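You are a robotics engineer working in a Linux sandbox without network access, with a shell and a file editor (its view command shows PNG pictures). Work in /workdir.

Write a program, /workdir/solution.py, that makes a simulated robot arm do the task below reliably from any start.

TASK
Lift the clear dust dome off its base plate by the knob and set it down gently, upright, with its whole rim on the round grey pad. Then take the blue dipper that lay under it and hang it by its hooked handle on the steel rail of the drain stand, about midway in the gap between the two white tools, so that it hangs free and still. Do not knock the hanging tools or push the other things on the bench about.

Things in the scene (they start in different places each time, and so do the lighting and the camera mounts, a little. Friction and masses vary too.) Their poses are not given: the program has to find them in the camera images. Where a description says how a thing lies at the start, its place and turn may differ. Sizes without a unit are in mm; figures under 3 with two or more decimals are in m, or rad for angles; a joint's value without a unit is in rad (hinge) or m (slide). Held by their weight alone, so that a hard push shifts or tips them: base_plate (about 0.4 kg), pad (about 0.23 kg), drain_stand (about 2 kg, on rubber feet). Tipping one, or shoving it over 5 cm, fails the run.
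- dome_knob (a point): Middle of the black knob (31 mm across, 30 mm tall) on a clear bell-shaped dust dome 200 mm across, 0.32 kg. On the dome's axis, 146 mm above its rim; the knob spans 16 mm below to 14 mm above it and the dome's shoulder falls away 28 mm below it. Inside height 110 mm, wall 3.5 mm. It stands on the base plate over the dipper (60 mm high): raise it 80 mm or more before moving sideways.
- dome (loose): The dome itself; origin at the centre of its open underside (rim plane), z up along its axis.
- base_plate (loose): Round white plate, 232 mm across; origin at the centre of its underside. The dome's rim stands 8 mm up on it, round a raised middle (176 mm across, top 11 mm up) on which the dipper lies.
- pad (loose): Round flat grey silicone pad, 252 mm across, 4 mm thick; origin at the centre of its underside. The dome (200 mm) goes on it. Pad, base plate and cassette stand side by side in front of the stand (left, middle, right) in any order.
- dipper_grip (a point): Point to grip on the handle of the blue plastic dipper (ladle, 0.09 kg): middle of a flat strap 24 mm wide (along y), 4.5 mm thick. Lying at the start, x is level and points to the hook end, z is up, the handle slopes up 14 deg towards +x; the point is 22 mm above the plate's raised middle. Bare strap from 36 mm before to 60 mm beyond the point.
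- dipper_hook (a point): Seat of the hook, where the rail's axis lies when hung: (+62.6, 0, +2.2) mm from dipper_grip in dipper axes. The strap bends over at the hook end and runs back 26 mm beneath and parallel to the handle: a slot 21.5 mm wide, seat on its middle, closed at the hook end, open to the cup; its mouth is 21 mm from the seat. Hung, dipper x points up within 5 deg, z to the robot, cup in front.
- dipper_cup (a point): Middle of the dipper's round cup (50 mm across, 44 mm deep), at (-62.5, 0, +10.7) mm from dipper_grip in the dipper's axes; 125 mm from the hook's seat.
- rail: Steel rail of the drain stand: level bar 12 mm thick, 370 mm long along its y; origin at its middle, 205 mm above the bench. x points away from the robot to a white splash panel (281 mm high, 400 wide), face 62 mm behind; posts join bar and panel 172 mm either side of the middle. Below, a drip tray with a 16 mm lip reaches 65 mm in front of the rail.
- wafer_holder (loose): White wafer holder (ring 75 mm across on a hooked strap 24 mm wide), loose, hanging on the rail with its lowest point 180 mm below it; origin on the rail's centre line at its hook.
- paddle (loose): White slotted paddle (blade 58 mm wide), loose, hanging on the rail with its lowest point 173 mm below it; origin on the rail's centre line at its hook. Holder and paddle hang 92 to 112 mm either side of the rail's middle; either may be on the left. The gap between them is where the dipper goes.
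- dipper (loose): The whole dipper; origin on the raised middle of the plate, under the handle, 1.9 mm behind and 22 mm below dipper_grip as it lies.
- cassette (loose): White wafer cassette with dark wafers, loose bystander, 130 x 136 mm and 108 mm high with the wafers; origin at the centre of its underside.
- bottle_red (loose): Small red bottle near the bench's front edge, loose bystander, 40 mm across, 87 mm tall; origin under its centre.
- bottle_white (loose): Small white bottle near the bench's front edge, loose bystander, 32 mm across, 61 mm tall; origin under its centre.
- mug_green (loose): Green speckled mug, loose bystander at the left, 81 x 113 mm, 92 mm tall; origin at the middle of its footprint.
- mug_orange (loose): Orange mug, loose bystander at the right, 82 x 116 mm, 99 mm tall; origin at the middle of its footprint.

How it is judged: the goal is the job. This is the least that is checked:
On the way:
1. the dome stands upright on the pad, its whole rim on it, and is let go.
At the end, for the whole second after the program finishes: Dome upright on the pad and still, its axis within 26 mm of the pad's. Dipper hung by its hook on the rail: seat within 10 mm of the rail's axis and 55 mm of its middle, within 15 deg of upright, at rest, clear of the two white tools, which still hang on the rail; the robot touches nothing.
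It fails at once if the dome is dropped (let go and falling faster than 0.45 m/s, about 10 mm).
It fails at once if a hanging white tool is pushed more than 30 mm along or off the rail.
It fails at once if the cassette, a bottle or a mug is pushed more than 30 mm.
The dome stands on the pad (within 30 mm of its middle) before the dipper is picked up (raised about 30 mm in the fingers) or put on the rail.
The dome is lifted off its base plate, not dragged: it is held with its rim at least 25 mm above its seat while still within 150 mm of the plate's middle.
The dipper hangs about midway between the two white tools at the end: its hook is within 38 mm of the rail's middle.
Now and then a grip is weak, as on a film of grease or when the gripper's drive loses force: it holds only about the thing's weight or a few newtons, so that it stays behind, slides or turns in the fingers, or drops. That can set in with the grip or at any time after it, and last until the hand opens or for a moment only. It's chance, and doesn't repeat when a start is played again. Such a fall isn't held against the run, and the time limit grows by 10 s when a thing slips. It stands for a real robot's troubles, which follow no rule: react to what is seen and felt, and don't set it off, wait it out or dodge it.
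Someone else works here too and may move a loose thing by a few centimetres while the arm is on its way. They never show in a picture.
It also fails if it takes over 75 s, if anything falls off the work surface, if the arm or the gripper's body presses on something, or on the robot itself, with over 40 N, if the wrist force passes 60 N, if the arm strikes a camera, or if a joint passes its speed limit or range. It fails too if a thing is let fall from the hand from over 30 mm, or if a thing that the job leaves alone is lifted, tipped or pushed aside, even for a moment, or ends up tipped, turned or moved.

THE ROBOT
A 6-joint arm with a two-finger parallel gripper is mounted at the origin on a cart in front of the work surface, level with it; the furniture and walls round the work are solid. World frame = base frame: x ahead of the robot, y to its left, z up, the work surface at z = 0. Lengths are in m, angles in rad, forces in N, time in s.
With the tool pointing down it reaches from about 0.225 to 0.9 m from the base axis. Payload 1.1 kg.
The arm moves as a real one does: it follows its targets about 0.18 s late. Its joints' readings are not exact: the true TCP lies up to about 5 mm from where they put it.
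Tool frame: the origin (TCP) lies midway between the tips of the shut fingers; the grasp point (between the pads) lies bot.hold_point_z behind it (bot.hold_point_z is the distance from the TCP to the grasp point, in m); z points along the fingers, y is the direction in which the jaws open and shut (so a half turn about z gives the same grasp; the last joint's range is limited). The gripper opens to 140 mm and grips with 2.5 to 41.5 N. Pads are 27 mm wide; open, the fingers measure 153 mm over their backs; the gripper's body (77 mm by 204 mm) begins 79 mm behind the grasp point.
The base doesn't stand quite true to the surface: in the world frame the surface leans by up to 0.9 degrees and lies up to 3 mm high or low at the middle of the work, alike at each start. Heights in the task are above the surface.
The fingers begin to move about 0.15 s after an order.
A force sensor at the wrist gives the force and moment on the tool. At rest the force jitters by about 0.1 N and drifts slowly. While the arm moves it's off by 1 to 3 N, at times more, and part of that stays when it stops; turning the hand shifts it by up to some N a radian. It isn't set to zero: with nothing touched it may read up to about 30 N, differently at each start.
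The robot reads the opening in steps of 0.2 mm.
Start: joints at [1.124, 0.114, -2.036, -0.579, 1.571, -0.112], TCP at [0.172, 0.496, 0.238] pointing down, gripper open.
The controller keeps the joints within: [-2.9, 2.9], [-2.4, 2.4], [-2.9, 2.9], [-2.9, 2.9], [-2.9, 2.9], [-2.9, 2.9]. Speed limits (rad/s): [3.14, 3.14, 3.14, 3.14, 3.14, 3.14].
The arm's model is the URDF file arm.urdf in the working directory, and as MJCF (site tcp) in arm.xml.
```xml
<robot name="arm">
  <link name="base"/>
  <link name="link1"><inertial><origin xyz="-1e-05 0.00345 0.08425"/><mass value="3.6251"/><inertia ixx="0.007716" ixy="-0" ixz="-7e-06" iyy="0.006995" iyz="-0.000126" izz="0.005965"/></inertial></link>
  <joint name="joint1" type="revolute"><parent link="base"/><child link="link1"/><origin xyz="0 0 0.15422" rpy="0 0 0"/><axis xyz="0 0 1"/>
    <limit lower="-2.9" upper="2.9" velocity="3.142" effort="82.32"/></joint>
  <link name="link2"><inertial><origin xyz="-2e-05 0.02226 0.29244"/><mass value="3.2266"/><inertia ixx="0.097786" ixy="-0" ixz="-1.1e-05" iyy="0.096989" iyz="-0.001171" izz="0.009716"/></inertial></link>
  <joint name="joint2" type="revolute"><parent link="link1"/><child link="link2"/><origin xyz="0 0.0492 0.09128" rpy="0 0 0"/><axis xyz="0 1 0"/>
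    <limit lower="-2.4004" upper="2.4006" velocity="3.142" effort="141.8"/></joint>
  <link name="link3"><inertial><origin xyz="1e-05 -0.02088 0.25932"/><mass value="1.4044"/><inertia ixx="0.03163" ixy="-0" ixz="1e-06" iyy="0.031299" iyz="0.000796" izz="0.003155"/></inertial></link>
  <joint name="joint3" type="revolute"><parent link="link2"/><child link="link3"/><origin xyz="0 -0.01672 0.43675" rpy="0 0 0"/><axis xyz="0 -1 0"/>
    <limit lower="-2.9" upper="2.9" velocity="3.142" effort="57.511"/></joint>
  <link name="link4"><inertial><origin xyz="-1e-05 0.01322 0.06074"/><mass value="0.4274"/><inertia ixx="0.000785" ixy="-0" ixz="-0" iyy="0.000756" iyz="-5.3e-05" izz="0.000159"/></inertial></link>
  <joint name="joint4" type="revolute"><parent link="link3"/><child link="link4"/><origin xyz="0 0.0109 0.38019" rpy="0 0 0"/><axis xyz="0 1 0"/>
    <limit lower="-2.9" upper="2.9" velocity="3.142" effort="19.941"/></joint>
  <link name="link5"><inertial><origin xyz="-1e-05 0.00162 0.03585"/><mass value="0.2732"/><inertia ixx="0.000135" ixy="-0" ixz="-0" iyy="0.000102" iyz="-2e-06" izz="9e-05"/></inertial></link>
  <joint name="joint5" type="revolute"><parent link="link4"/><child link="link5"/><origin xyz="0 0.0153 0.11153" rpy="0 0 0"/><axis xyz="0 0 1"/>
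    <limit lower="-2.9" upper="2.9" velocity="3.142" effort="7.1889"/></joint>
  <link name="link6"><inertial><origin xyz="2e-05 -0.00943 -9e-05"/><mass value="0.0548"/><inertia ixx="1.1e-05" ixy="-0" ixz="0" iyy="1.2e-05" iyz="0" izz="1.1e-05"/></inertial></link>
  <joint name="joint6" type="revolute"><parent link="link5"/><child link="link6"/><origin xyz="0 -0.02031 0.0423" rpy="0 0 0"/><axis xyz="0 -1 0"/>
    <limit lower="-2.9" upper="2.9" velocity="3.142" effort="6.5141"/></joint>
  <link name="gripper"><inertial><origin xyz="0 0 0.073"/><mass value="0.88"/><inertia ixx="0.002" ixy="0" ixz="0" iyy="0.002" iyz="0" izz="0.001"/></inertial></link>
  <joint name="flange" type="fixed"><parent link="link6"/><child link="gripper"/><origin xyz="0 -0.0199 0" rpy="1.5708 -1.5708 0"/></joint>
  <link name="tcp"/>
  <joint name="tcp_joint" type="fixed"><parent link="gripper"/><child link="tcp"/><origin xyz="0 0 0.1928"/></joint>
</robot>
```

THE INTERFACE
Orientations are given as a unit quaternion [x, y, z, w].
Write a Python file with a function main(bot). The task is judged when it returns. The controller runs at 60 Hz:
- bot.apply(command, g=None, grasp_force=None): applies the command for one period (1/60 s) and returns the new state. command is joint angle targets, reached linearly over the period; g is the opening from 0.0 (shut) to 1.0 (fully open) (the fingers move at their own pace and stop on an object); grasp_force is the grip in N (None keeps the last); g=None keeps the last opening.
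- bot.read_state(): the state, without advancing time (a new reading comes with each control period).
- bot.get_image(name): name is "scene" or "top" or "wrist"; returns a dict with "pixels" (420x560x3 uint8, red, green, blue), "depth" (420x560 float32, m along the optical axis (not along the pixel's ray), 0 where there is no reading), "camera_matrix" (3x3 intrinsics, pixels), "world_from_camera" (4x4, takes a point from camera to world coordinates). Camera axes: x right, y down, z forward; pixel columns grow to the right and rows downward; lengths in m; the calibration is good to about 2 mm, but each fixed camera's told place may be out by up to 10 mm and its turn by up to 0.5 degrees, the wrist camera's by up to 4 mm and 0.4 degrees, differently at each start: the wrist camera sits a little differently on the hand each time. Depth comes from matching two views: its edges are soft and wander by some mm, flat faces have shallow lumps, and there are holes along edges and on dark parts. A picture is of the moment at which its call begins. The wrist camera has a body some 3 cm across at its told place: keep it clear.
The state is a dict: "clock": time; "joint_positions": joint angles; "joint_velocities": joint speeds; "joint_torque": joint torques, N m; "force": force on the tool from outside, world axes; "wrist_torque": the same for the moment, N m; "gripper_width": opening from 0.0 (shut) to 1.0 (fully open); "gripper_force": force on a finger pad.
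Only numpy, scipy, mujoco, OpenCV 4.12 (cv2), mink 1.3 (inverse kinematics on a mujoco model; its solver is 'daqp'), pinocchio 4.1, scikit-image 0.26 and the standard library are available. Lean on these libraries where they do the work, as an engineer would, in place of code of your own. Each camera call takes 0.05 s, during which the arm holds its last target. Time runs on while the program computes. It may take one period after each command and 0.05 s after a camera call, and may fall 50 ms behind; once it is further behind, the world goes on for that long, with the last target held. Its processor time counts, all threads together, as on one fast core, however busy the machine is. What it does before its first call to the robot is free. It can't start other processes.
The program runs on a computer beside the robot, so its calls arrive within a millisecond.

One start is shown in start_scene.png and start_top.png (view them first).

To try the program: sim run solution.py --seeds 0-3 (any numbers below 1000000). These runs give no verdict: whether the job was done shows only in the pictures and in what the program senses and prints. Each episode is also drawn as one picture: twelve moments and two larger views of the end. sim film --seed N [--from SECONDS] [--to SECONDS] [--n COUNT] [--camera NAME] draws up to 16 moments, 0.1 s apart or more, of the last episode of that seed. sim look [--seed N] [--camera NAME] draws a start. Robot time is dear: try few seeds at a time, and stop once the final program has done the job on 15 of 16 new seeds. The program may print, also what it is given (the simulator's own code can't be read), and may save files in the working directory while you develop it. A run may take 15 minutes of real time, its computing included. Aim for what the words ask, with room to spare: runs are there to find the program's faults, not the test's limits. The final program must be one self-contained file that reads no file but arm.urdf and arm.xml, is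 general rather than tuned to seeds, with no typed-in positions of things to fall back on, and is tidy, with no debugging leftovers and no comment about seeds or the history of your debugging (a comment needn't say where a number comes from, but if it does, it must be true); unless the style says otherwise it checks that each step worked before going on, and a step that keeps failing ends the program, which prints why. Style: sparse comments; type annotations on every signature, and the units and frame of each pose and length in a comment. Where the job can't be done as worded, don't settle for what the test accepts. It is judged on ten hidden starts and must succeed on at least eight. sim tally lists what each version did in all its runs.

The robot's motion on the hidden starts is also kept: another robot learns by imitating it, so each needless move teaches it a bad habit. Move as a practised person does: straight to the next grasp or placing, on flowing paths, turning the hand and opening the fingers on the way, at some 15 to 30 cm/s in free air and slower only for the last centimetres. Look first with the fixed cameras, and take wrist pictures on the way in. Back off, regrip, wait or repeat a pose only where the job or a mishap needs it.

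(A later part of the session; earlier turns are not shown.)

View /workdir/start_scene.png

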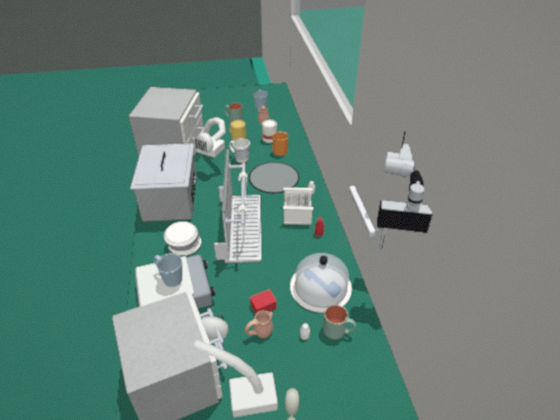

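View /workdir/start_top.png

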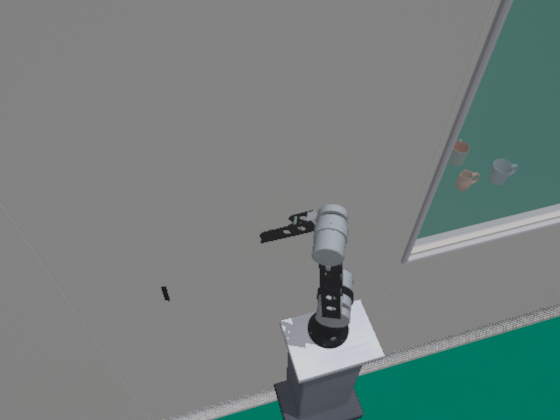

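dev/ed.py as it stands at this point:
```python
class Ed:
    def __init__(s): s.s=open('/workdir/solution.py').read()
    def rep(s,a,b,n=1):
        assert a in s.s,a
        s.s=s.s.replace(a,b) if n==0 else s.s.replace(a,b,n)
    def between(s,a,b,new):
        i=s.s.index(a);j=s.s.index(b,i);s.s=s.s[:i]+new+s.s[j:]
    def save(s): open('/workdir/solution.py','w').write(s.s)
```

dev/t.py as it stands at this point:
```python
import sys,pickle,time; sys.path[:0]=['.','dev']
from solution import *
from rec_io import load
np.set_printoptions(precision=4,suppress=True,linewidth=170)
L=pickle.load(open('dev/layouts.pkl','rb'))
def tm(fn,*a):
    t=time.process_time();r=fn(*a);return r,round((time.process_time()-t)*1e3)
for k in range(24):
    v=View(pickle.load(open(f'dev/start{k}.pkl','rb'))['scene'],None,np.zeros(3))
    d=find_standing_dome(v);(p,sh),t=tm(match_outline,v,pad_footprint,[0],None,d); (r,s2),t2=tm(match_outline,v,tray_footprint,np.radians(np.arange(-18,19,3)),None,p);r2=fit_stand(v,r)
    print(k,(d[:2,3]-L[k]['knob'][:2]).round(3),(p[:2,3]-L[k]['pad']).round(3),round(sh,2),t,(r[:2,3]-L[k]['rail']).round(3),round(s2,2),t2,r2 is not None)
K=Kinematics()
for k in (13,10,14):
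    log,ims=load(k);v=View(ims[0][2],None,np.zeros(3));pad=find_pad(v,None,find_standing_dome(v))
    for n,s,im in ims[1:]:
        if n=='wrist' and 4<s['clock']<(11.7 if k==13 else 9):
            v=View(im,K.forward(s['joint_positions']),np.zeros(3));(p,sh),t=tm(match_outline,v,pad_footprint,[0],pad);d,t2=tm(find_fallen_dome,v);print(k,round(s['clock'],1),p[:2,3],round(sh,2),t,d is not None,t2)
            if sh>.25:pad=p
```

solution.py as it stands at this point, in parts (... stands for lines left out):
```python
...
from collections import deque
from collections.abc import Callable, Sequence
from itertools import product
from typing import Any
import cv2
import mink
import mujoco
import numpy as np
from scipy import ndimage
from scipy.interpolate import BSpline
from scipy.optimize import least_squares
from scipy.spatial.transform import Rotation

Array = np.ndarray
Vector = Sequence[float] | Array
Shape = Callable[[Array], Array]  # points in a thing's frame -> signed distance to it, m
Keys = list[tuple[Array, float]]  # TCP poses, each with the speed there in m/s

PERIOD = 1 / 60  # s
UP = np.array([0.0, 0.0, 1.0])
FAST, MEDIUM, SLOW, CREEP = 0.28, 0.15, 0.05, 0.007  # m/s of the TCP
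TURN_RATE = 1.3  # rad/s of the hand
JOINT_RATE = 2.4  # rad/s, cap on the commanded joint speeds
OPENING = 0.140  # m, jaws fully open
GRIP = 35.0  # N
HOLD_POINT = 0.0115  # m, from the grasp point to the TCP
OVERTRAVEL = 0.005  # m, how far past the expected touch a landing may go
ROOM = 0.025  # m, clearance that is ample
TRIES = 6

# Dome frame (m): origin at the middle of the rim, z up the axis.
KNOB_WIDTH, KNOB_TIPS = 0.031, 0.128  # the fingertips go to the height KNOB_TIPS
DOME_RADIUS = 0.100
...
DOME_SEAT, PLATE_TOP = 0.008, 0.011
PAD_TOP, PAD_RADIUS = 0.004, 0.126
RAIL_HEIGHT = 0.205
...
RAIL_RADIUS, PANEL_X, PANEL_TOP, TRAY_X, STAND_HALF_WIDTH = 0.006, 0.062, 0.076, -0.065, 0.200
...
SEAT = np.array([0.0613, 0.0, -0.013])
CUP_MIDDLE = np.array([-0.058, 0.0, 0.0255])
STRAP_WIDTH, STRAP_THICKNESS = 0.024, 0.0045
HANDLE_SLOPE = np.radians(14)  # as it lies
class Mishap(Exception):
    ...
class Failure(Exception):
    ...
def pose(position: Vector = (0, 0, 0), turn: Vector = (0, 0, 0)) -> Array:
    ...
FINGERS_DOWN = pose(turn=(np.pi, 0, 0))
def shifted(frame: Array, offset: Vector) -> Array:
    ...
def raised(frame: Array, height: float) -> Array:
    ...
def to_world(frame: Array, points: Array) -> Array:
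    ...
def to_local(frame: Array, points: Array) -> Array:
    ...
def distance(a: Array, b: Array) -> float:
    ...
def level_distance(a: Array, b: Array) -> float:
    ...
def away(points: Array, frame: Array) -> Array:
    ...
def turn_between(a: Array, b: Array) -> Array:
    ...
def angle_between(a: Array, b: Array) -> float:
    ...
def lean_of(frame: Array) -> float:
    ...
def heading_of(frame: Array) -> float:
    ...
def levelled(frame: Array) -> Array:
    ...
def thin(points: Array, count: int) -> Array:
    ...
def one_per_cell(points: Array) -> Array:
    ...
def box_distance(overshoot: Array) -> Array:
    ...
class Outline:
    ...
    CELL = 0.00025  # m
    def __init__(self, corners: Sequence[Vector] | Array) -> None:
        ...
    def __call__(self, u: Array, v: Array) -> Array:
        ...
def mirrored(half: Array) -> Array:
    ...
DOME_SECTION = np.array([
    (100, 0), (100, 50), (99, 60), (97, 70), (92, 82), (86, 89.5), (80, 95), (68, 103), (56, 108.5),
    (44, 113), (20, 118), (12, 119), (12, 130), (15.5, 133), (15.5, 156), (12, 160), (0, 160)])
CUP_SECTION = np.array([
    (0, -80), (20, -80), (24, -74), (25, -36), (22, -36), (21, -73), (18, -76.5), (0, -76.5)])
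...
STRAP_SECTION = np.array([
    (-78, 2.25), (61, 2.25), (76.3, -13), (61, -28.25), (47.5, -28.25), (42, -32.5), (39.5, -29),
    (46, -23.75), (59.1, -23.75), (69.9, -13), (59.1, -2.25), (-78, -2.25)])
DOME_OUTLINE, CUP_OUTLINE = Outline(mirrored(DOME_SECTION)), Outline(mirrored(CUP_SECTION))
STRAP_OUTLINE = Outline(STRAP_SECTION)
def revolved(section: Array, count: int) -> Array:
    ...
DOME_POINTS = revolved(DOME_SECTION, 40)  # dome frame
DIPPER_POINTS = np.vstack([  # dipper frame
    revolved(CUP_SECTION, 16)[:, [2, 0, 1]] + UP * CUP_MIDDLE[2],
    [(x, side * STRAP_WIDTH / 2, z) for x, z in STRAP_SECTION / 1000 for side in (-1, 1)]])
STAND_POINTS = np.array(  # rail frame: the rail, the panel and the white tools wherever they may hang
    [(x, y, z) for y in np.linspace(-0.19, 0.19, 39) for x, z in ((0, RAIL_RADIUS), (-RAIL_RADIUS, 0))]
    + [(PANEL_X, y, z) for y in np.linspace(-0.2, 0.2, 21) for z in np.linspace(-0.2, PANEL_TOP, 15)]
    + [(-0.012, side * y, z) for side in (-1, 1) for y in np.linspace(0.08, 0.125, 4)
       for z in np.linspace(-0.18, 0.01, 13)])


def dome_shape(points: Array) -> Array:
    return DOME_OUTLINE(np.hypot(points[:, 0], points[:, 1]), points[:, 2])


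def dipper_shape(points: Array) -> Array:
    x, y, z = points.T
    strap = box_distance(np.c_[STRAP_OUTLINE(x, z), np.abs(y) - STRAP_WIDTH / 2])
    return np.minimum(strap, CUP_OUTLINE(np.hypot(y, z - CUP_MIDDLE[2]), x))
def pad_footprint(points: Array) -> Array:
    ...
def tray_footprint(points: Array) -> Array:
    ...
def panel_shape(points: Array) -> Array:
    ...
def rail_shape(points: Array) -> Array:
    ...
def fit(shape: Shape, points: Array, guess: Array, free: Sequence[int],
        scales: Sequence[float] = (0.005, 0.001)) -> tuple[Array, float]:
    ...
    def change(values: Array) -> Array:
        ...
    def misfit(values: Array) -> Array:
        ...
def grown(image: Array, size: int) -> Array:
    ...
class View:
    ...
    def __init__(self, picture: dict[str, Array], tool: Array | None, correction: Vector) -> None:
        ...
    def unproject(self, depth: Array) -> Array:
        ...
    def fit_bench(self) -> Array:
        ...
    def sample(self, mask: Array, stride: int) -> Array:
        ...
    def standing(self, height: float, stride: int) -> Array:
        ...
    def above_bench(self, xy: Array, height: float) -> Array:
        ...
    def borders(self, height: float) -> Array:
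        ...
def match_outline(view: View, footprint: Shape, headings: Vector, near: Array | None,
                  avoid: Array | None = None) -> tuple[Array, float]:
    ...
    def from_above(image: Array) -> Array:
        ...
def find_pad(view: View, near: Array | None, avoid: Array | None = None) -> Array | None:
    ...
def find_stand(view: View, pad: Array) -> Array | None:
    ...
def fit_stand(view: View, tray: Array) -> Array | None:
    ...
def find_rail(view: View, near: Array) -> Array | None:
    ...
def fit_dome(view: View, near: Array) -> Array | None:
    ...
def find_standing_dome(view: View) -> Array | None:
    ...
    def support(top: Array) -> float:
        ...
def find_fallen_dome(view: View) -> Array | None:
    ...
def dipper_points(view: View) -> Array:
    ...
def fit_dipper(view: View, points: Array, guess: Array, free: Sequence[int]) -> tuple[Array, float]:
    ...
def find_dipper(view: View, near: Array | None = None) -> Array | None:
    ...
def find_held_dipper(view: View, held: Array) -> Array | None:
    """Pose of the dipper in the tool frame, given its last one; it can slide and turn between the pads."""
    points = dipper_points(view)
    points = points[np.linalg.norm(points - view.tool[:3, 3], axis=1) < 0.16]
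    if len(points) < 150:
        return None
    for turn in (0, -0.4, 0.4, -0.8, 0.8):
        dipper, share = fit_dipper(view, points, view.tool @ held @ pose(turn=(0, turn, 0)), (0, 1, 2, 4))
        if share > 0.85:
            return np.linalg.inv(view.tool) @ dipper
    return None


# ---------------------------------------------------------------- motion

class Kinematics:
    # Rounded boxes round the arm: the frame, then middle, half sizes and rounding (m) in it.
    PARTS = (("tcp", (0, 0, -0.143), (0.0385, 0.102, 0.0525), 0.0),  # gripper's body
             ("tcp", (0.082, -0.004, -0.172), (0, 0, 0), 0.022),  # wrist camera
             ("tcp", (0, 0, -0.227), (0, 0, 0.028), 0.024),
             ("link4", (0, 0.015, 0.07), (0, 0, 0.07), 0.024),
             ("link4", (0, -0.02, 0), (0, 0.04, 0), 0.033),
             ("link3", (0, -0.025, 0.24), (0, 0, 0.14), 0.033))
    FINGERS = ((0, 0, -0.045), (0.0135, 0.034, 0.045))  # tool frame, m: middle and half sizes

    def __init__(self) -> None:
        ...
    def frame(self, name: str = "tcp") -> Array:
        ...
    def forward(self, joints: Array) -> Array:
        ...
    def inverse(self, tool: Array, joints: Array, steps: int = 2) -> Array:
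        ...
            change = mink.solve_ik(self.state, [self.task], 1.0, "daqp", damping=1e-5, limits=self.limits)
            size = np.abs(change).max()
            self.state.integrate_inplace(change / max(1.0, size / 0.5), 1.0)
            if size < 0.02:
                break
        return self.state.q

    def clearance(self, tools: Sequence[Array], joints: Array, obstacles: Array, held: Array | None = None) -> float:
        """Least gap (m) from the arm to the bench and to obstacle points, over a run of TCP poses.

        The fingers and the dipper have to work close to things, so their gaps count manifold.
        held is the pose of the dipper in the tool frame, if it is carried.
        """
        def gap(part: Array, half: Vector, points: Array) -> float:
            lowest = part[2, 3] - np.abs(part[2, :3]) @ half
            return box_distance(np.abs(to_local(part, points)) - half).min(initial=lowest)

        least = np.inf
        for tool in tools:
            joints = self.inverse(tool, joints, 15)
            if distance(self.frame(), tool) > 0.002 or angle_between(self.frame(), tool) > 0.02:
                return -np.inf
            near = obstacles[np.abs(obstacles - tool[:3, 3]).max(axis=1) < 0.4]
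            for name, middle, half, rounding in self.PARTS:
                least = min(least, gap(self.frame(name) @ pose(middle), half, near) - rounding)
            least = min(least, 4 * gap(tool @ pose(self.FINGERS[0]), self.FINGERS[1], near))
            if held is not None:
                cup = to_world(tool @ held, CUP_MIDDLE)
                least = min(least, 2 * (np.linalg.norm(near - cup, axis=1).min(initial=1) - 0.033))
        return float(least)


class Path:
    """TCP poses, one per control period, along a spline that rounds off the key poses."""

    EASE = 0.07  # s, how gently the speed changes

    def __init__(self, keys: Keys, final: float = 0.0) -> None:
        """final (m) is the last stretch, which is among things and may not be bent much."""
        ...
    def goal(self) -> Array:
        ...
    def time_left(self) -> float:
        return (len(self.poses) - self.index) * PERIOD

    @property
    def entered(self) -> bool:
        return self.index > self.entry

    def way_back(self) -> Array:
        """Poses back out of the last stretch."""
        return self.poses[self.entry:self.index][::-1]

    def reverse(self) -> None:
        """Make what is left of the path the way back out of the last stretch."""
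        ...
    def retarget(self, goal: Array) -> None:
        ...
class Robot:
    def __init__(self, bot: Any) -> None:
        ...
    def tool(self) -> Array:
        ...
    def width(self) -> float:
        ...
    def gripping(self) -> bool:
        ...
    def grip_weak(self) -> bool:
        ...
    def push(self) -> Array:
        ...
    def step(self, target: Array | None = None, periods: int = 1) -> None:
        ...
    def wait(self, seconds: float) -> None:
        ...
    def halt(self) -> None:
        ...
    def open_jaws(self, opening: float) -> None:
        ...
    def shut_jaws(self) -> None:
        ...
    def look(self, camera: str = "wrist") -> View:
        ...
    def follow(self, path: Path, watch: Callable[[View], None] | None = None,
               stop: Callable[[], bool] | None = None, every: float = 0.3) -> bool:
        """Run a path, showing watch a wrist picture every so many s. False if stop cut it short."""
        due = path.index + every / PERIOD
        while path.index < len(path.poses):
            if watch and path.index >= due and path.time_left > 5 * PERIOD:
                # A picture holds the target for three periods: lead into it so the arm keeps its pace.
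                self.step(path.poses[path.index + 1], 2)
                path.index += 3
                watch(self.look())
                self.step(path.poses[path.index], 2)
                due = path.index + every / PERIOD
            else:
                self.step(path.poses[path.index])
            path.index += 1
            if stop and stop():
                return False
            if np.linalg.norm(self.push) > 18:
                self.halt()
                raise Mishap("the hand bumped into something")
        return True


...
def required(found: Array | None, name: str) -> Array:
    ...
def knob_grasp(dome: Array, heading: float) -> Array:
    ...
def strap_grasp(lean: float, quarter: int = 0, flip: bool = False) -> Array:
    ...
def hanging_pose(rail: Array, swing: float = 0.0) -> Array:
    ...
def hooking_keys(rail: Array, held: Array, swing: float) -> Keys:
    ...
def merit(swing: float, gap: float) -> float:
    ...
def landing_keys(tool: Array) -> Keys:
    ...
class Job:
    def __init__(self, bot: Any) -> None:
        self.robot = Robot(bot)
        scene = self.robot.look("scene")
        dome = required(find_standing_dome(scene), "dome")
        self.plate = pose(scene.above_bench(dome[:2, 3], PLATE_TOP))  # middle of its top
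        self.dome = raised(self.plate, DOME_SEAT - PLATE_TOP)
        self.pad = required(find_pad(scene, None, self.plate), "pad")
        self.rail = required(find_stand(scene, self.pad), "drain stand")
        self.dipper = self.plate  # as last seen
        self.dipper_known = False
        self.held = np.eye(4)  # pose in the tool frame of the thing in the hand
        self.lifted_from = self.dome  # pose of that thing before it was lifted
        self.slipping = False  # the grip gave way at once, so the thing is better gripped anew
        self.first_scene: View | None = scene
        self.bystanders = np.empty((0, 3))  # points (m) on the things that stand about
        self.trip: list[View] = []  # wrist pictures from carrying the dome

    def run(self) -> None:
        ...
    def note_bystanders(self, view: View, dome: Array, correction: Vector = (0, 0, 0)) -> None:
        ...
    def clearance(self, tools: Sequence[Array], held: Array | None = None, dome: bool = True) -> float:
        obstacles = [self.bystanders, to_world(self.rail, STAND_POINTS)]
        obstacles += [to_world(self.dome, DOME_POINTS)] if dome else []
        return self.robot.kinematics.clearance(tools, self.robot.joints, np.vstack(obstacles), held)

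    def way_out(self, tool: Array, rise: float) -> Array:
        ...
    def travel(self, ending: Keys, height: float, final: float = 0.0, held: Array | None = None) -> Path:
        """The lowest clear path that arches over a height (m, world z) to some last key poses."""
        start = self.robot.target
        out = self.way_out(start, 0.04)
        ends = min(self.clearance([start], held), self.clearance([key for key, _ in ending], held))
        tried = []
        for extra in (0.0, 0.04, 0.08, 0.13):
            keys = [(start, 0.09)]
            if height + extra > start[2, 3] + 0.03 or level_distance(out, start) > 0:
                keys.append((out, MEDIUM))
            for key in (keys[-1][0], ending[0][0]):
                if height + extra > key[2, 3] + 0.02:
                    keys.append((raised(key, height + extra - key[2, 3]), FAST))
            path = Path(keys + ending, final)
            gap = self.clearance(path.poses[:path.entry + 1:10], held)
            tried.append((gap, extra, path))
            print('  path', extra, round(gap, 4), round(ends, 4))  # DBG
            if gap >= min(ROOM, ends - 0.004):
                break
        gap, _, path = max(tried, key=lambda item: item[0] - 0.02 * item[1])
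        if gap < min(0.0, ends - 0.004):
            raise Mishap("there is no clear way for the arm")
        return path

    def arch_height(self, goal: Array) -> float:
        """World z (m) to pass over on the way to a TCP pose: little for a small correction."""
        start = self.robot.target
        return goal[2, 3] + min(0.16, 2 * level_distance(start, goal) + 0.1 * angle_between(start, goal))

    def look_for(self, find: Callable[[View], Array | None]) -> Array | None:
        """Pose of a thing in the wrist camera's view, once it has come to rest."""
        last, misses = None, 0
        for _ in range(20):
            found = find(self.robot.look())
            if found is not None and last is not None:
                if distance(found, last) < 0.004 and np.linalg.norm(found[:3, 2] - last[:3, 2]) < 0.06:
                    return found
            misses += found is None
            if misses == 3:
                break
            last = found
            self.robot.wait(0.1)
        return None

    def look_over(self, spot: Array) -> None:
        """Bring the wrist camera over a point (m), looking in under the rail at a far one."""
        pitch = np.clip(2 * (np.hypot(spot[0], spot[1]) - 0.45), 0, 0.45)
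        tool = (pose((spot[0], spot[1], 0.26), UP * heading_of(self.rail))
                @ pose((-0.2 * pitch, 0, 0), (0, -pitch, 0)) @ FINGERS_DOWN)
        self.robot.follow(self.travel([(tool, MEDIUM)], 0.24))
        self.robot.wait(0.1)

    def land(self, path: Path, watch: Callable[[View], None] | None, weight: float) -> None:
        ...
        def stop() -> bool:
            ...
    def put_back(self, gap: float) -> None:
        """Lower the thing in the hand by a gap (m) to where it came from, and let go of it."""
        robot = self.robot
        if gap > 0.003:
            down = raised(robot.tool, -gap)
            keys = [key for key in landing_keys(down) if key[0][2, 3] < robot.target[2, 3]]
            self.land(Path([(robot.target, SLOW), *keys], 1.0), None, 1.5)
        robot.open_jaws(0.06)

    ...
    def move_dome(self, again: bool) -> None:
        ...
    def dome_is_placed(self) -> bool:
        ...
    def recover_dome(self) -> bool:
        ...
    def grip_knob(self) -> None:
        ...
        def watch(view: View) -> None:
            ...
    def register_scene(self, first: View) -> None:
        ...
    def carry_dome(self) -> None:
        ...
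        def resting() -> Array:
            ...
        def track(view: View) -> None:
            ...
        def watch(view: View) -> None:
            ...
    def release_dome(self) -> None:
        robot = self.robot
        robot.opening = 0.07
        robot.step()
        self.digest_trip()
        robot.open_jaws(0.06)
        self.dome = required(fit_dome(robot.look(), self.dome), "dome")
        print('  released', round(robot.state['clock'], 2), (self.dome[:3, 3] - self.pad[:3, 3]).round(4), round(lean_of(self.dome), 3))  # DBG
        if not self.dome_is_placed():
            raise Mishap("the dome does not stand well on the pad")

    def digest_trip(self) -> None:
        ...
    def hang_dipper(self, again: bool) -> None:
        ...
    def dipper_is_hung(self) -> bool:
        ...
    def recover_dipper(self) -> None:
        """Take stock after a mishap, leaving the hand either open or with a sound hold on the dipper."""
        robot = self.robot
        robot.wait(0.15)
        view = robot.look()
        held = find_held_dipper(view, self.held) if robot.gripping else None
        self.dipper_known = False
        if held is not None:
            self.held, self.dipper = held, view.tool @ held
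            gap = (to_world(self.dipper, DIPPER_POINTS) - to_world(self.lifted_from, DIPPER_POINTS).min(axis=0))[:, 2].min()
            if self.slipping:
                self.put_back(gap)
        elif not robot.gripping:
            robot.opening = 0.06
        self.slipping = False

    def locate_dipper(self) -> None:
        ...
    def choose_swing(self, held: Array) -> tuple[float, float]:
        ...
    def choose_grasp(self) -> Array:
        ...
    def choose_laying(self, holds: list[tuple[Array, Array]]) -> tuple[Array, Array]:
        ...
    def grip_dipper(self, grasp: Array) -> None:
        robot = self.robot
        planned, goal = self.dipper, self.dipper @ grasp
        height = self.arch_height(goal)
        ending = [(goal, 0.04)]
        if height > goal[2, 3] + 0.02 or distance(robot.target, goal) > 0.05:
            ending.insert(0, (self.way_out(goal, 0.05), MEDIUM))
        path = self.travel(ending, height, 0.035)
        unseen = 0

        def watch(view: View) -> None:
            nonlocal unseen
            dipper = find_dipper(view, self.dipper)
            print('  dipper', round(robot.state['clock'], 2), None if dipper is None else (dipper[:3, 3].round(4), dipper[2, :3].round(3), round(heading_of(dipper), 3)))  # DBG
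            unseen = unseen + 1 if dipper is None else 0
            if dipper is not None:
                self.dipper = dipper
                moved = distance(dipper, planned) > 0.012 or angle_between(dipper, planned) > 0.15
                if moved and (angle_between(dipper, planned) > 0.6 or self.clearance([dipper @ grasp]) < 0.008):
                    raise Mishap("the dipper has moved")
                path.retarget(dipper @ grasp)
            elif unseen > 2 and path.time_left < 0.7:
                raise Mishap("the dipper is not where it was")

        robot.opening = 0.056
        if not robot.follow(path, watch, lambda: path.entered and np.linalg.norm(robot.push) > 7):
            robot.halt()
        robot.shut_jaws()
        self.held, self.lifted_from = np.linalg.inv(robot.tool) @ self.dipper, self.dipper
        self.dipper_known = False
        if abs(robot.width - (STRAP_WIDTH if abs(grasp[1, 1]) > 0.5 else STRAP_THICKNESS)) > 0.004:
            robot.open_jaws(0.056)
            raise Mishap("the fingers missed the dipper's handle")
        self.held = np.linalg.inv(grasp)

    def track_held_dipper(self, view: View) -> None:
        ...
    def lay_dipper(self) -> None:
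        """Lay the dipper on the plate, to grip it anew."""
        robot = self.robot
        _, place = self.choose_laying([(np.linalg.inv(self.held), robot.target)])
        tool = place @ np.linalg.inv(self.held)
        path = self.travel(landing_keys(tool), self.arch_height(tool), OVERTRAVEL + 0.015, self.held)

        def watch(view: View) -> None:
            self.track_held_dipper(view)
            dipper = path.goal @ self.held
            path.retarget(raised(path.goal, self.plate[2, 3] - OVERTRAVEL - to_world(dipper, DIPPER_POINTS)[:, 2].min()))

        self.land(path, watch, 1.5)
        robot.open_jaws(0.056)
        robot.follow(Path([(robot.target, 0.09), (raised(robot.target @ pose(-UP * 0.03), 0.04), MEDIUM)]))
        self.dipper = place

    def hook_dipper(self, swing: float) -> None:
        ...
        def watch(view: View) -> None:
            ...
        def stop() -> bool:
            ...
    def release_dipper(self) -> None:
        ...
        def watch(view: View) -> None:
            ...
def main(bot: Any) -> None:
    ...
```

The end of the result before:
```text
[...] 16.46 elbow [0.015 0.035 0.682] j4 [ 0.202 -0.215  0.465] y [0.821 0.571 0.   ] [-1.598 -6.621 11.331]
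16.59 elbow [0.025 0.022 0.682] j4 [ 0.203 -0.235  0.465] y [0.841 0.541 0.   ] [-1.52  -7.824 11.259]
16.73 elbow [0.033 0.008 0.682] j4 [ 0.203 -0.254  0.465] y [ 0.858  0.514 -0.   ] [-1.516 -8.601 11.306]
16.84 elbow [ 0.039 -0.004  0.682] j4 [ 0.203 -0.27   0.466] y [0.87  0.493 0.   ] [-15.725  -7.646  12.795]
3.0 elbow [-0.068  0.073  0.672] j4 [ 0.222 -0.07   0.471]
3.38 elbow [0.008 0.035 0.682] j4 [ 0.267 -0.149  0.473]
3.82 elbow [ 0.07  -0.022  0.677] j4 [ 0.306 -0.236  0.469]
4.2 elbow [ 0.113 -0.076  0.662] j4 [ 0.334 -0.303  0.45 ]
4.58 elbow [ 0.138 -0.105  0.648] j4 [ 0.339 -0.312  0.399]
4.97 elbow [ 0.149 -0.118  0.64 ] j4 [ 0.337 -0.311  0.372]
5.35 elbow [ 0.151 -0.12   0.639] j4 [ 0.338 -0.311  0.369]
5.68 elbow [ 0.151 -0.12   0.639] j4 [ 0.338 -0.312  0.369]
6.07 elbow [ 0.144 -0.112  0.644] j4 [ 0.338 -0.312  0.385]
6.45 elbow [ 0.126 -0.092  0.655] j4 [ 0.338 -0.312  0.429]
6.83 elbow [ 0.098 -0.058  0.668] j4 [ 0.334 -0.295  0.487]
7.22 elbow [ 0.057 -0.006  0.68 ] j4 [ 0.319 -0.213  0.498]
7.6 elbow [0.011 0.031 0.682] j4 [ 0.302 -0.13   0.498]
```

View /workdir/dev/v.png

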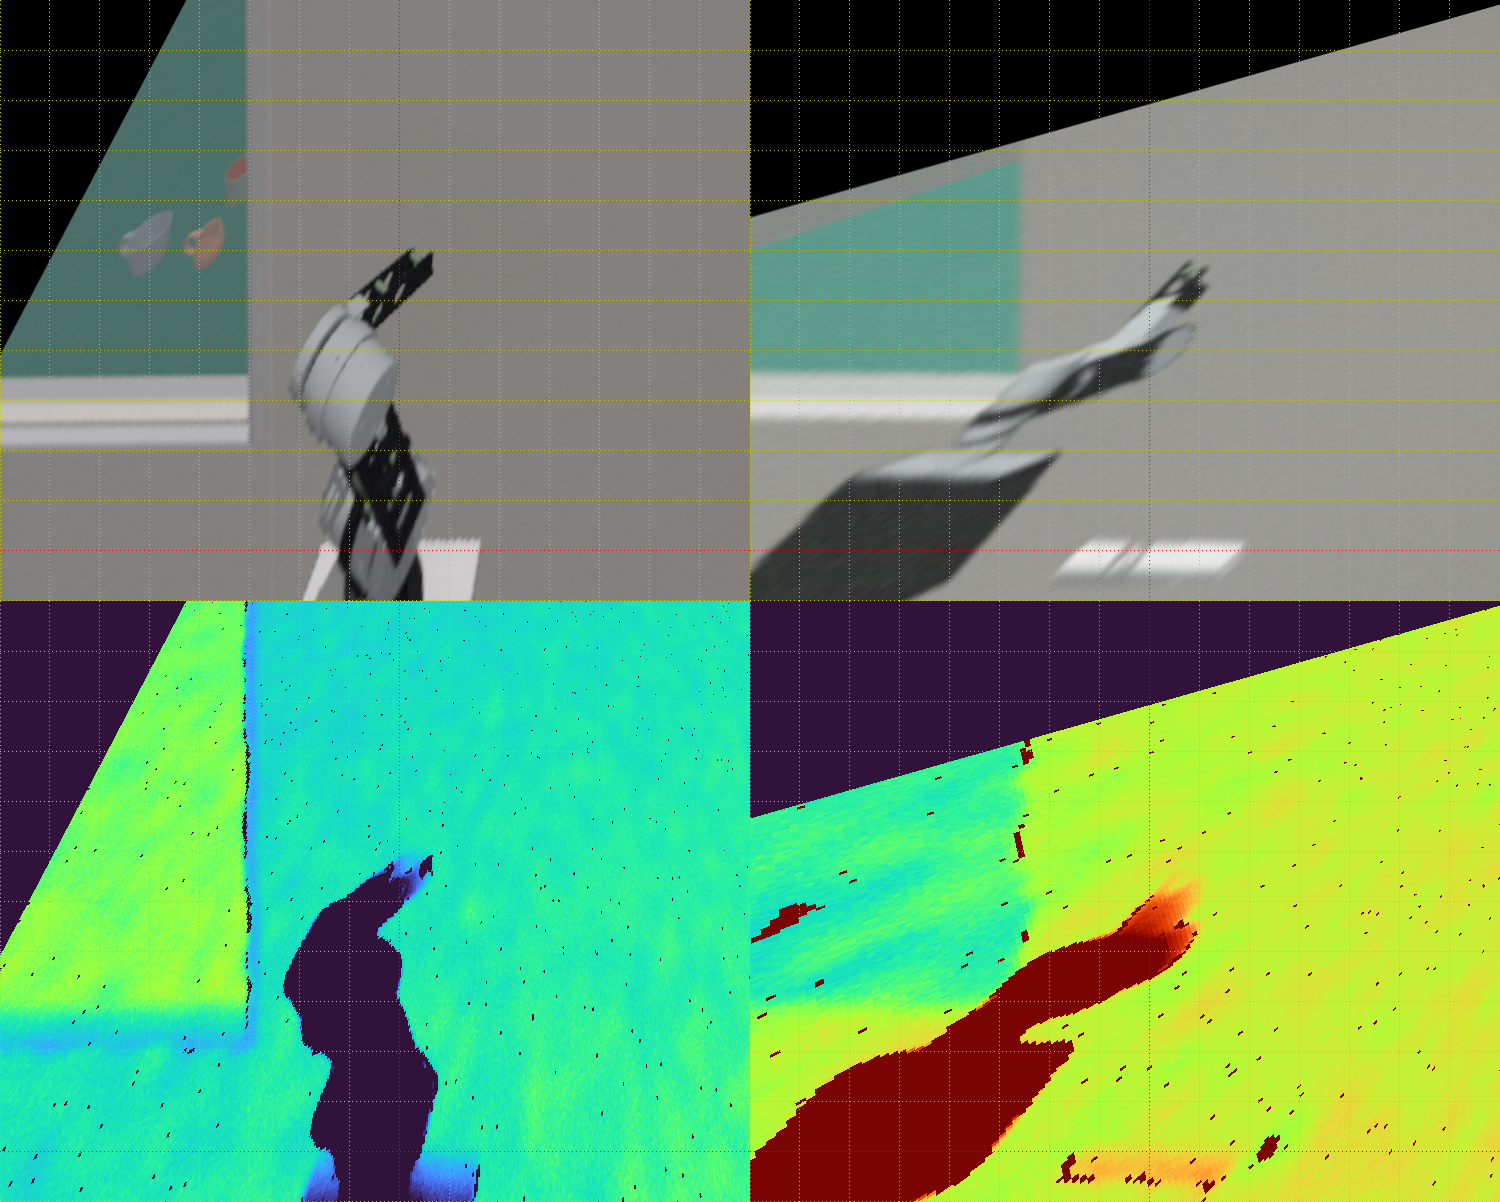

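```bash
cd /workdir; python - <<'E'
import sys; sys.path.insert(0,'dev')
from ed import Ed
e=Ed()
e.rep('''    FINGERS = ((0, 0, -0.045), (0.0135, 0.034, 0.045))  # tool frame, m: middle and half sizes
''','''    FINGER = (0.0135, 0.005, 0.045)  # m, half sizes
''')
e.between("    def clearance(self, tools: Sequence[Array], joints","class Path:",'''    def clearance(self, tools: Sequence[Array], joints: Array, obstacles: Array, held: Array | None) -> float:
        """Least gap (m) from the arm to the bench and to obstacle points, over a run of TCP poses.

        held is the pose of the dipper in the tool frame, if it is carried. It and the
        fingers have to work close to things, so their gaps count manifold.
        """
        tree = KDTree(obstacles, balanced_tree=False)

        def gap(part: Array, half: Vector, rounding: float = 0.0) -> float:
            near = obstacles[tree.query_ball_point(part[:3, 3], np.linalg.norm(half) + rounding + 2 * ROOM)]
            lowest = part[2, 3] - np.abs(part[2, :3]) @ half
            return box_distance(np.abs(to_local(part, near)) - half).min(initial=lowest) - rounding

        least = 2 * ROOM
        spread = (JAWS_READY if held is None else STRAP_WIDTH) / 2 + self.FINGER[1]
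        for tool in tools:
            joints = self.inverse(tool, joints, 15)
            if np.abs(self.frame() - tool).max() > 0.004:
                return -np.inf
            for name, middle, half, rounding in self.PARTS:
                least = min(least, gap(self.frame(name) @ pose(middle), half, rounding))
            for side in (-1, 1):
                least = min(least, 4 * gap(tool @ pose((0, side * spread, -self.FINGER[2])), self.FINGER))
            if held is not None:
                least = min(least, 2 * (tree.query(to_world(tool @ held, CUP_MIDDLE))[0] - 0.033))
        return float(least)


''')
e.rep("from scipy.spatial.transform","from scipy.spatial import KDTree\nfrom scipy.spatial.transform")
e.rep("GRIP = 35.0","JAWS_READY = 0.058  # m, jaws open round the dipper's handle or after letting go\nGRIP = 35.0")
e.rep("open_jaws(0.056)","open_jaws(JAWS_READY)",0); e.rep("opening = 0.056","opening = JAWS_READY",0)
e.rep("robot.open_jaws(0.06)","robot.open_jaws(JAWS_READY)",0); e.rep("robot.opening = 0.06\n","robot.opening = JAWS_READY\n",0);e.rep("robot.opening = 0.07\n","robot.opening = JAWS_READY\n")
e.rep('''

def dome_shape(''','''# The arm reaches through the wall before the bench; to its right that wall has a solid window.
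WINDOW_POINTS = np.array([(0.125, y, z) for y in np.arange(-0.7, -0.23, 0.02) for z in np.arange(0.0, 0.8, 0.02)])


def dome_shape(''')
e.rep("obstacles = [self.bystanders, to_world(self.rail, STAND_POINTS)]","obstacles = [self.bystanders, WINDOW_POINTS, to_world(self.rail, STAND_POINTS)]")
e.between("        start = self.robot.target\n        out = self.way_out","    def arch_height",'''        start = self.robot.target
        at_knob = distance(start, self.dome @ pose(UP * KNOB_TIPS)) < 0.045
        low = start[2, 3] < 0.1 and height > start[2, 3] + 0.02
        out = self.way_out(start, 0.04)
        at_start = self.clearance([start], held)
        enough = min(ROOM, at_start - 0.004, self.clearance([key for key, _ in ending], held) - 0.004)
        tried = []
        for extra in (0.0, 0.04, 0.08, 0.13):
            keys = [(start, 0.1)]
            if at_knob or low or level_distance(out, start) > 0:
                keys += [(out, MEDIUM), (raised(out, max(0.025, height + extra - out[2, 3])), FAST)]
            elif height + extra > start[2, 3] + 0.02:
                keys += [(raised(start, height + extra - start[2, 3]), FAST)]
            if height + extra > ending[0][0][2, 3] + 0.02:
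                keys += [(raised(ending[0][0], height + extra - ending[0][0][2, 3]), FAST)]
            path = Path(keys + ending, final)
            gap = self.clearance(path.samples(), held)
            tried.append((gap, extra, path))
            print('  path', extra, round(gap, 4), round(enough, 4))  # DBG
            if gap >= enough:
                break
        gap, _, path = max(tried, key=lambda item: item[0] - 0.02 * item[1])
        if gap < min(0.003, at_start - 0.002):
            raise Mishap("there is no clear way for the arm")
        return path

''')
e.rep('''    def way_back(''','''    def samples(self) -> Array:
        """Poses up to the last stretch, such that no part of the hand moves much over 2 cm between them."""
        poses = self.poses[:self.entry + 1]
        travel = np.linalg.norm(np.diff(poses[:, :3] @ ((0, 0), (0, 0), (0, -0.2), (1, 1)), axis=0), axis=1).max(axis=1)
        return poses[np.unique(np.cumsum(np.r_[0, travel]) // 0.02, return_index=True)[1]]

    def way_back(''')
e.rep('''                self.halt()
                raise Mishap("the hand bumped''','''                self.halt()
                for back in Path([(self.target, SLOW), (path.poses[max(0, path.index - 25)], SLOW)]).poses:
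                    self.step(back)
                raise Mishap("the hand bumped''')
e.rep("np.clip(2 * (np.hypot(spot[0], spot[1]) - 0.45), 0, 0.45)","np.clip(2 * (spot[0] - 0.47), 0, 0.45)")
e.rep("pose((spot[0], spot[1], 0.26)","pose((max(spot[0], 0.4), spot[1], 0.26)")
e.rep('''        self.dipper_known = False
        if held is not None:''','''        self.note_bystanders(view, self.dome)
        self.dipper_known = False
        if held is not None:''')
e.save()
E
cat > dev/plan.py <<'E'
import sys,pickle,time,io,contextlib; sys.path[:0]=['.','dev']
from solution import *
import solution as S
np.set_printoptions(precision=3,suppress=True,linewidth=170)
class Fake:
    hold_point_z=.0115
    def __init__(s,d): s.d=d
    def read_state(s): return s.d['state']
    def get_image(s,n): return s.d[n]
def setup(k):
    j=Job(Fake(pickle.load(open(f'dev/start{k}.pkl','rb'))))
    c=np.array([0,0,.004-j.pad[2,3]])
    j.plate,j.pad,j.rail=[shifted(x,c) for x in(j.plate,j.pad,j.rail)]; j.note_bystanders(j.first_scene,j.plate,c); j.dome=j.pad
    return j
def put(j,T):
    r=j.robot; r.joints=r.kinematics.inverse(T,r.joints,40); r.target=T
def along(j,p):
    r=j.robot;v=0
    for T in p.poses: q=r.kinematics.inverse(T,r.joints);v=max(v,abs(q-r.joints).max()*60);r.joints=q
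    r.target=p.goal;return v
if __name__=='__main__':
  rng=np.random.default_rng(int(sys.argv[1]))
  for k in range(24):
    for rep in range(2):
        j=setup(k);put(j,knob_grasp(j.dome,heading_of(j.rail)));yaw=rng.uniform(-1.7,1.7)
        j.dipper=j.plate@pose(UP*.022,UP*yaw)@pose(turn=(0,-HANDLE_SLOPE,0))
        o=io.StringIO();t=time.process_time()
        try:
          with contextlib.redirect_stdout(o):
            g=j.choose_grasp();goal=j.dipper@g
            p=j.travel([(j.way_out(goal,.05),MEDIUM),(goal,.04)],j.arch_height(goal),.035);t1=time.process_time()-t;v1=along(j,p)
            t=time.process_time();j.held=np.linalg.inv(g);sw,gap=j.choose_swing(j.held);e=hooking_keys(j.rail,j.held,sw);e.insert(0,(shifted(e[0][0], j.rail[:3, :3] @ (-0.035, 0, 0.025)), FAST))
            p2=j.travel(e,e[0][0][2,3],.05,j.held);t2=time.process_time()-t;v2=along(j,p2)
          msg=f'cpu {t1:.2f} {t2:.2f} dur {len(p.poses)/60:.1f} {len(p2.poses)/60:.1f} v {max(v1,v2):.1f}'
        except Mishap as m: msg=str(m)
        L=o.getvalue().split('\n')
        print(k,round(np.degrees(yaw)),' '.join(L[0].split()[2:6]),'|',' |'.join(x[6:] for x in L[1:] if x),msg)
E
export OMP_NUM_THREADS=1 OPENBLAS_NUM_THREADS=1; python dev/plan.py 0
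```

```text
0 27 [64. 0.] 0.0171 27 |  0.0 0.05 0.025 | 0.0 0.05 0.0131 cpu 0.10 0.03 dur 2.9 4.1 v 2.0
0 -45 [64. 0.] 0.0171 -45 |  0.0 0.05 0.025 | 0.0 0.0403 0.0131 cpu 0.10 0.03 dur 3.0 4.2 v 1.9
1 -89 [49. 0.] 0.0283 -89 |  0.0 0.05 0.025 | 0.0 0.0383 0.0243 cpu 0.03 0.03 dur 4.1 4.6 v 1.4
1 -94 [49. 0.] 0.0283 -94 |  0.0 0.05 0.025 | 0.0 0.0387 0.0243 cpu 0.03 0.03 dur 4.1 4.6 v 1.3
2 61 [54. 0.] 0.0269 61 |  0.0 0.05 0.025 | 0.0 0.05 0.0229 cpu 0.03 0.03 dur 3.8 4.4 v 1.6
2 80 [54. 0.] 0.0269 80 |  0.0 0.05 0.025 | 0.0 0.05 0.0229 cpu 0.04 0.03 dur 3.8 4.5 v 1.4
3 21 [49. 0.] 0.0329 21 |  0.0 0.05 0.025 | 0.0 0.0223 0.025 | 0.04 0.0476 0.025 cpu 0.03 0.04 dur 3.5 4.3 v 2.4
3 45 [49. 0.] 0.0329 45 |  0.0 0.05 0.025 | 0.0 0.0232 0.025 | 0.04 0.0466 0.025 cpu 0.03 0.04 dur 3.5 4.4 v 2.3
4 8 [64. 0.] 0.0171 8 |  0.0 0.05 0.025 | 0.0 0.0379 0.0131 cpu 0.09 0.03 dur 3.4 4.5 v 1.6
4 85 [64. 0.] 0.0171 85 |  0.0 0.05 0.025 | 0.0 0.0437 0.0131 cpu 0.11 0.03 dur 3.5 4.7 v 1.8
5 62 [54. 0.] 0.02 62 |  0.0 0.0372 0.016 | 0.0 0.02 0.016 cpu 0.07 0.03 dur 3.5 4.2 v 1.8
5 -97 [54. 0.] 0.0269 -97 |  0.0 0.05 0.025 | 0.0 0.05 0.0229 cpu 0.04 0.03 dur 3.6 4.5 v 1.4
6 70 [49. 0.] 0.0294 70 |  0.0 0.05 0.025 | 0.0 0.0108 0.0154 | 0.04 0.0144 0.0154 | 0.08 0.0143 0.0154 | 0.13 0.0184 0.0154 cpu 0.03 0.10 dur 4.5 5.4 v 1.9
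6 -91 [49. 0.] 0.0294 -91 |  0.0 0.0211 0.0221 | 0.04 0.0204 0.0221 | 0.08 0.0203 0.0221 | 0.13 0.0203 0.0221 | 0.0 0.01 0.0154 | 0.04 0.0136 0.0154 | 0.08 0.0153 0.0154 | 0.13 0.0188 0.0154 cpu 0.13 0.13 dur 4.4 5.4 v 1.7
7 45 [49. 0.] 0.0329 45 |  0.0 0.0332 0.025 | 0.0 0.0332 0.025 cpu 0.03 0.02 dur 3.1 4.0 v 2.2
7 -63 [49. 0.] 0.0329 -63 |  0.0 0.05 0.025 | 0.0 0.05 0.025 cpu 0.03 0.02 dur 3.1 4.1 v 2.0
8 71 [54. 7.] 0.0236 71 |  0.0 0.05 0.025 | 0.0 0.0393 0.0196 cpu 0.09 0.03 dur 3.0 4.2 v 1.6
8 8 [54. 7.] 0.0236 8 |  0.0 0.0222 0.0174 | 0.0 0.0208 0.0196 cpu 0.09 0.03 dur 2.8 4.0 v 2.2
9 -39 [49. 0.] 0.0329 -39 |  0.0 0.05 0.025 | 0.0 0.05 0.025 cpu 0.03 0.02 dur 2.9 4.0 v 2.1
9 -15 [49. 0.] 0.0329 -15 |  0.0 0.05 0.025 | 0.0 0.05 0.025 cpu 0.02 0.02 dur 2.9 4.0 v 2.4
10 -92 [49. 14.] 0.0315 -92 |  0.0 0.0174 0.0172 | 0.0 -0.0174 0.025 | 0.04 0.0173 0.025 | 0.08 0.017 0.025 | 0.13 0.0169 0.025 cpu 0.09 0.12 dur 3.1 4.8 v 1.2
10 -73 [49. 14.] 0.0225 -73 |  0.0 0.0344 0.0185 | 0.0 -0.0196 0.0185 | 0.04 0.0225 0.0185 cpu 0.08 0.06 dur 3.0 4.8 v 1.4
11 33 [49. 0.] 0.0329 33 |  0.0 0.0407 0.025 | 0.0 0.0392 0.025 cpu 0.02 0.02 dur 3.1 4.0 v 2.3
11 29 [49. 0.] 0.0329 29 |  0.0 0.0422 0.025 | 0.0 0.041 0.025 cpu 0.02 0.02 dur 3.1 4.0 v 2.4
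12 22 [49. 0.] 0.0329 22 |  0.0 0.05 0.025 | 0.0 0.05 0.025 cpu 0.02 0.02 dur 3.5 4.0 v 2.4
12 -23 [49. 0.] 0.0329 -23 |  0.0 0.05 0.025 | 0.0 0.0373 0.025 cpu 0.03 0.02 dur 3.5 4.0 v 2.3
13 97 [54. 0.] 0.0269 97 |  0.0 0.05 0.025 | 0.0 0.05 0.0229 cpu 0.04 0.03 dur 4.6 4.8 v 1.3
13 94 [54. 0.] 0.0269 94 |  0.0 0.05 0.025 | 0.0 0.05 0.0229 cpu 0.04 0.03 dur 4.6 4.8 v 1.2
14 36 [49. 0.] 0.0329 36 |  0.0 0.05 0.025 | 0.0 0.0457 0.025 cpu 0.03 0.03 dur 3.8 4.3 v 1.9
14 29 [49. 0.] 0.0329 29 |  0.0 0.05 0.025 | 0.0 0.0444 0.025 cpu 0.03 0.03 dur 3.8 4.2 v 1.9
15 37 [49. 0.] 0.0266 37 |  0.0 0.0475 0.0226 | 0.0 0.0266 0.0226 cpu 0.03 0.02 dur 3.0 4.0 v 2.2
15 -22 [49. 0.] 0.0329 -22 |  0.0 0.05 0.025 | 0.0 0.05 0.025 cpu 0.02 0.02 dur 3.0 4.0 v 2.3
16 -71 [64. 0.] 0.0171 -71 |  0.0 0.05 0.025 | 0.0 0.05 0.0131 cpu 0.10 0.03 dur 3.2 4.3 v 1.4
16 43 [64. 0.] 0.0171 43 |  0.0 0.05 0.025 | 0.0 0.0419 0.0131 cpu 0.09 0.03 dur 3.0 4.2 v 1.8
17 5 [49. 0.] 0.0329 5 |  0.0 0.0394 0.025 | 0.0 0.0394 0.025 cpu 0.02 0.02 dur 2.6 4.0 v 2.4
17 -37 [29. 0.] 0.02 -37 |  0.0 0.05 0.0211 | 0.0 0.0251 -inf cpu 0.04 0.02 dur 2.6 4.0 v 2.4
18 -3 [49. 0.] 0.032 -3 |  0.0 0.032 0.025 | 0.0 0.032 0.025 cpu 0.02 0.02 dur 2.8 4.0 v 2.4
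18 76 [49. 0.] 0.0329 76 |  0.0 0.05 0.025 | 0.0 0.05 0.025 cpu 0.02 0.02 dur 3.1 4.2 v 1.5
19 85 [44. 0.] 0.0278 85 |  0.0 0.05 0.0238 | 0.0 0.0278 0.0238 cpu 0.03 0.02 dur 3.3 4.3 v 1.5
19 -28 [49. 0.] 0.0329 -28 |  0.0 0.0413 0.025 | 0.0 0.0407 0.025 cpu 0.02 0.02 dur 3.2 4.0 v 2.1
20 14 [49. 0.] 0.0329 14 |  0.0 0.05 0.025 | 0.0 0.05 0.025 cpu 0.02 0.02 dur 3.4 4.0 v 2.4
20 -35 [49. 0.] 0.0329 -35 |  0.0 0.05 0.025 | 0.0 0.05 0.025 cpu 0.03 0.02 dur 3.4 4.0 v 2.3
21 18 [49. 0.] 0.0297 18 |  0.0 0.05 0.025 | 0.0 0.05 0.025 cpu 0.03 0.02 dur 4.1 4.2 v 2.2
21 -32 [49. 0.] 0.0297 -32 |  0.0 0.05 0.025 | 0.0 0.05 0.025 cpu 0.03 0.03 dur 4.1 4.2 v 2.2
22 -21 [54. 7.] 0.0261 -21 |  0.0 0.05 0.025 | 0.0 0.0309 0.0221 cpu 0.09 0.03 dur 3.1 4.2 v 1.9
22 76 [54. 7.] 0.0261 76 |  0.0 0.05 0.025 | 0.0 0.05 0.0221 cpu 0.09 0.03 dur 3.2 4.4 v 1.3
23 -53 [59. 0.] 0.0213 -53 |  0.0 0.05 0.025 | 0.0 0.05 0.0173 cpu 0.09 0.03 dur 3.1 4.3 v 1.7
23 24 [59. 0.] 0.0213 24 |  0.0 0.05 0.025 | 0.0 0.05 0.0173 cpu 0.08 0.03 dur 3.0 4.2 v 2.0
```

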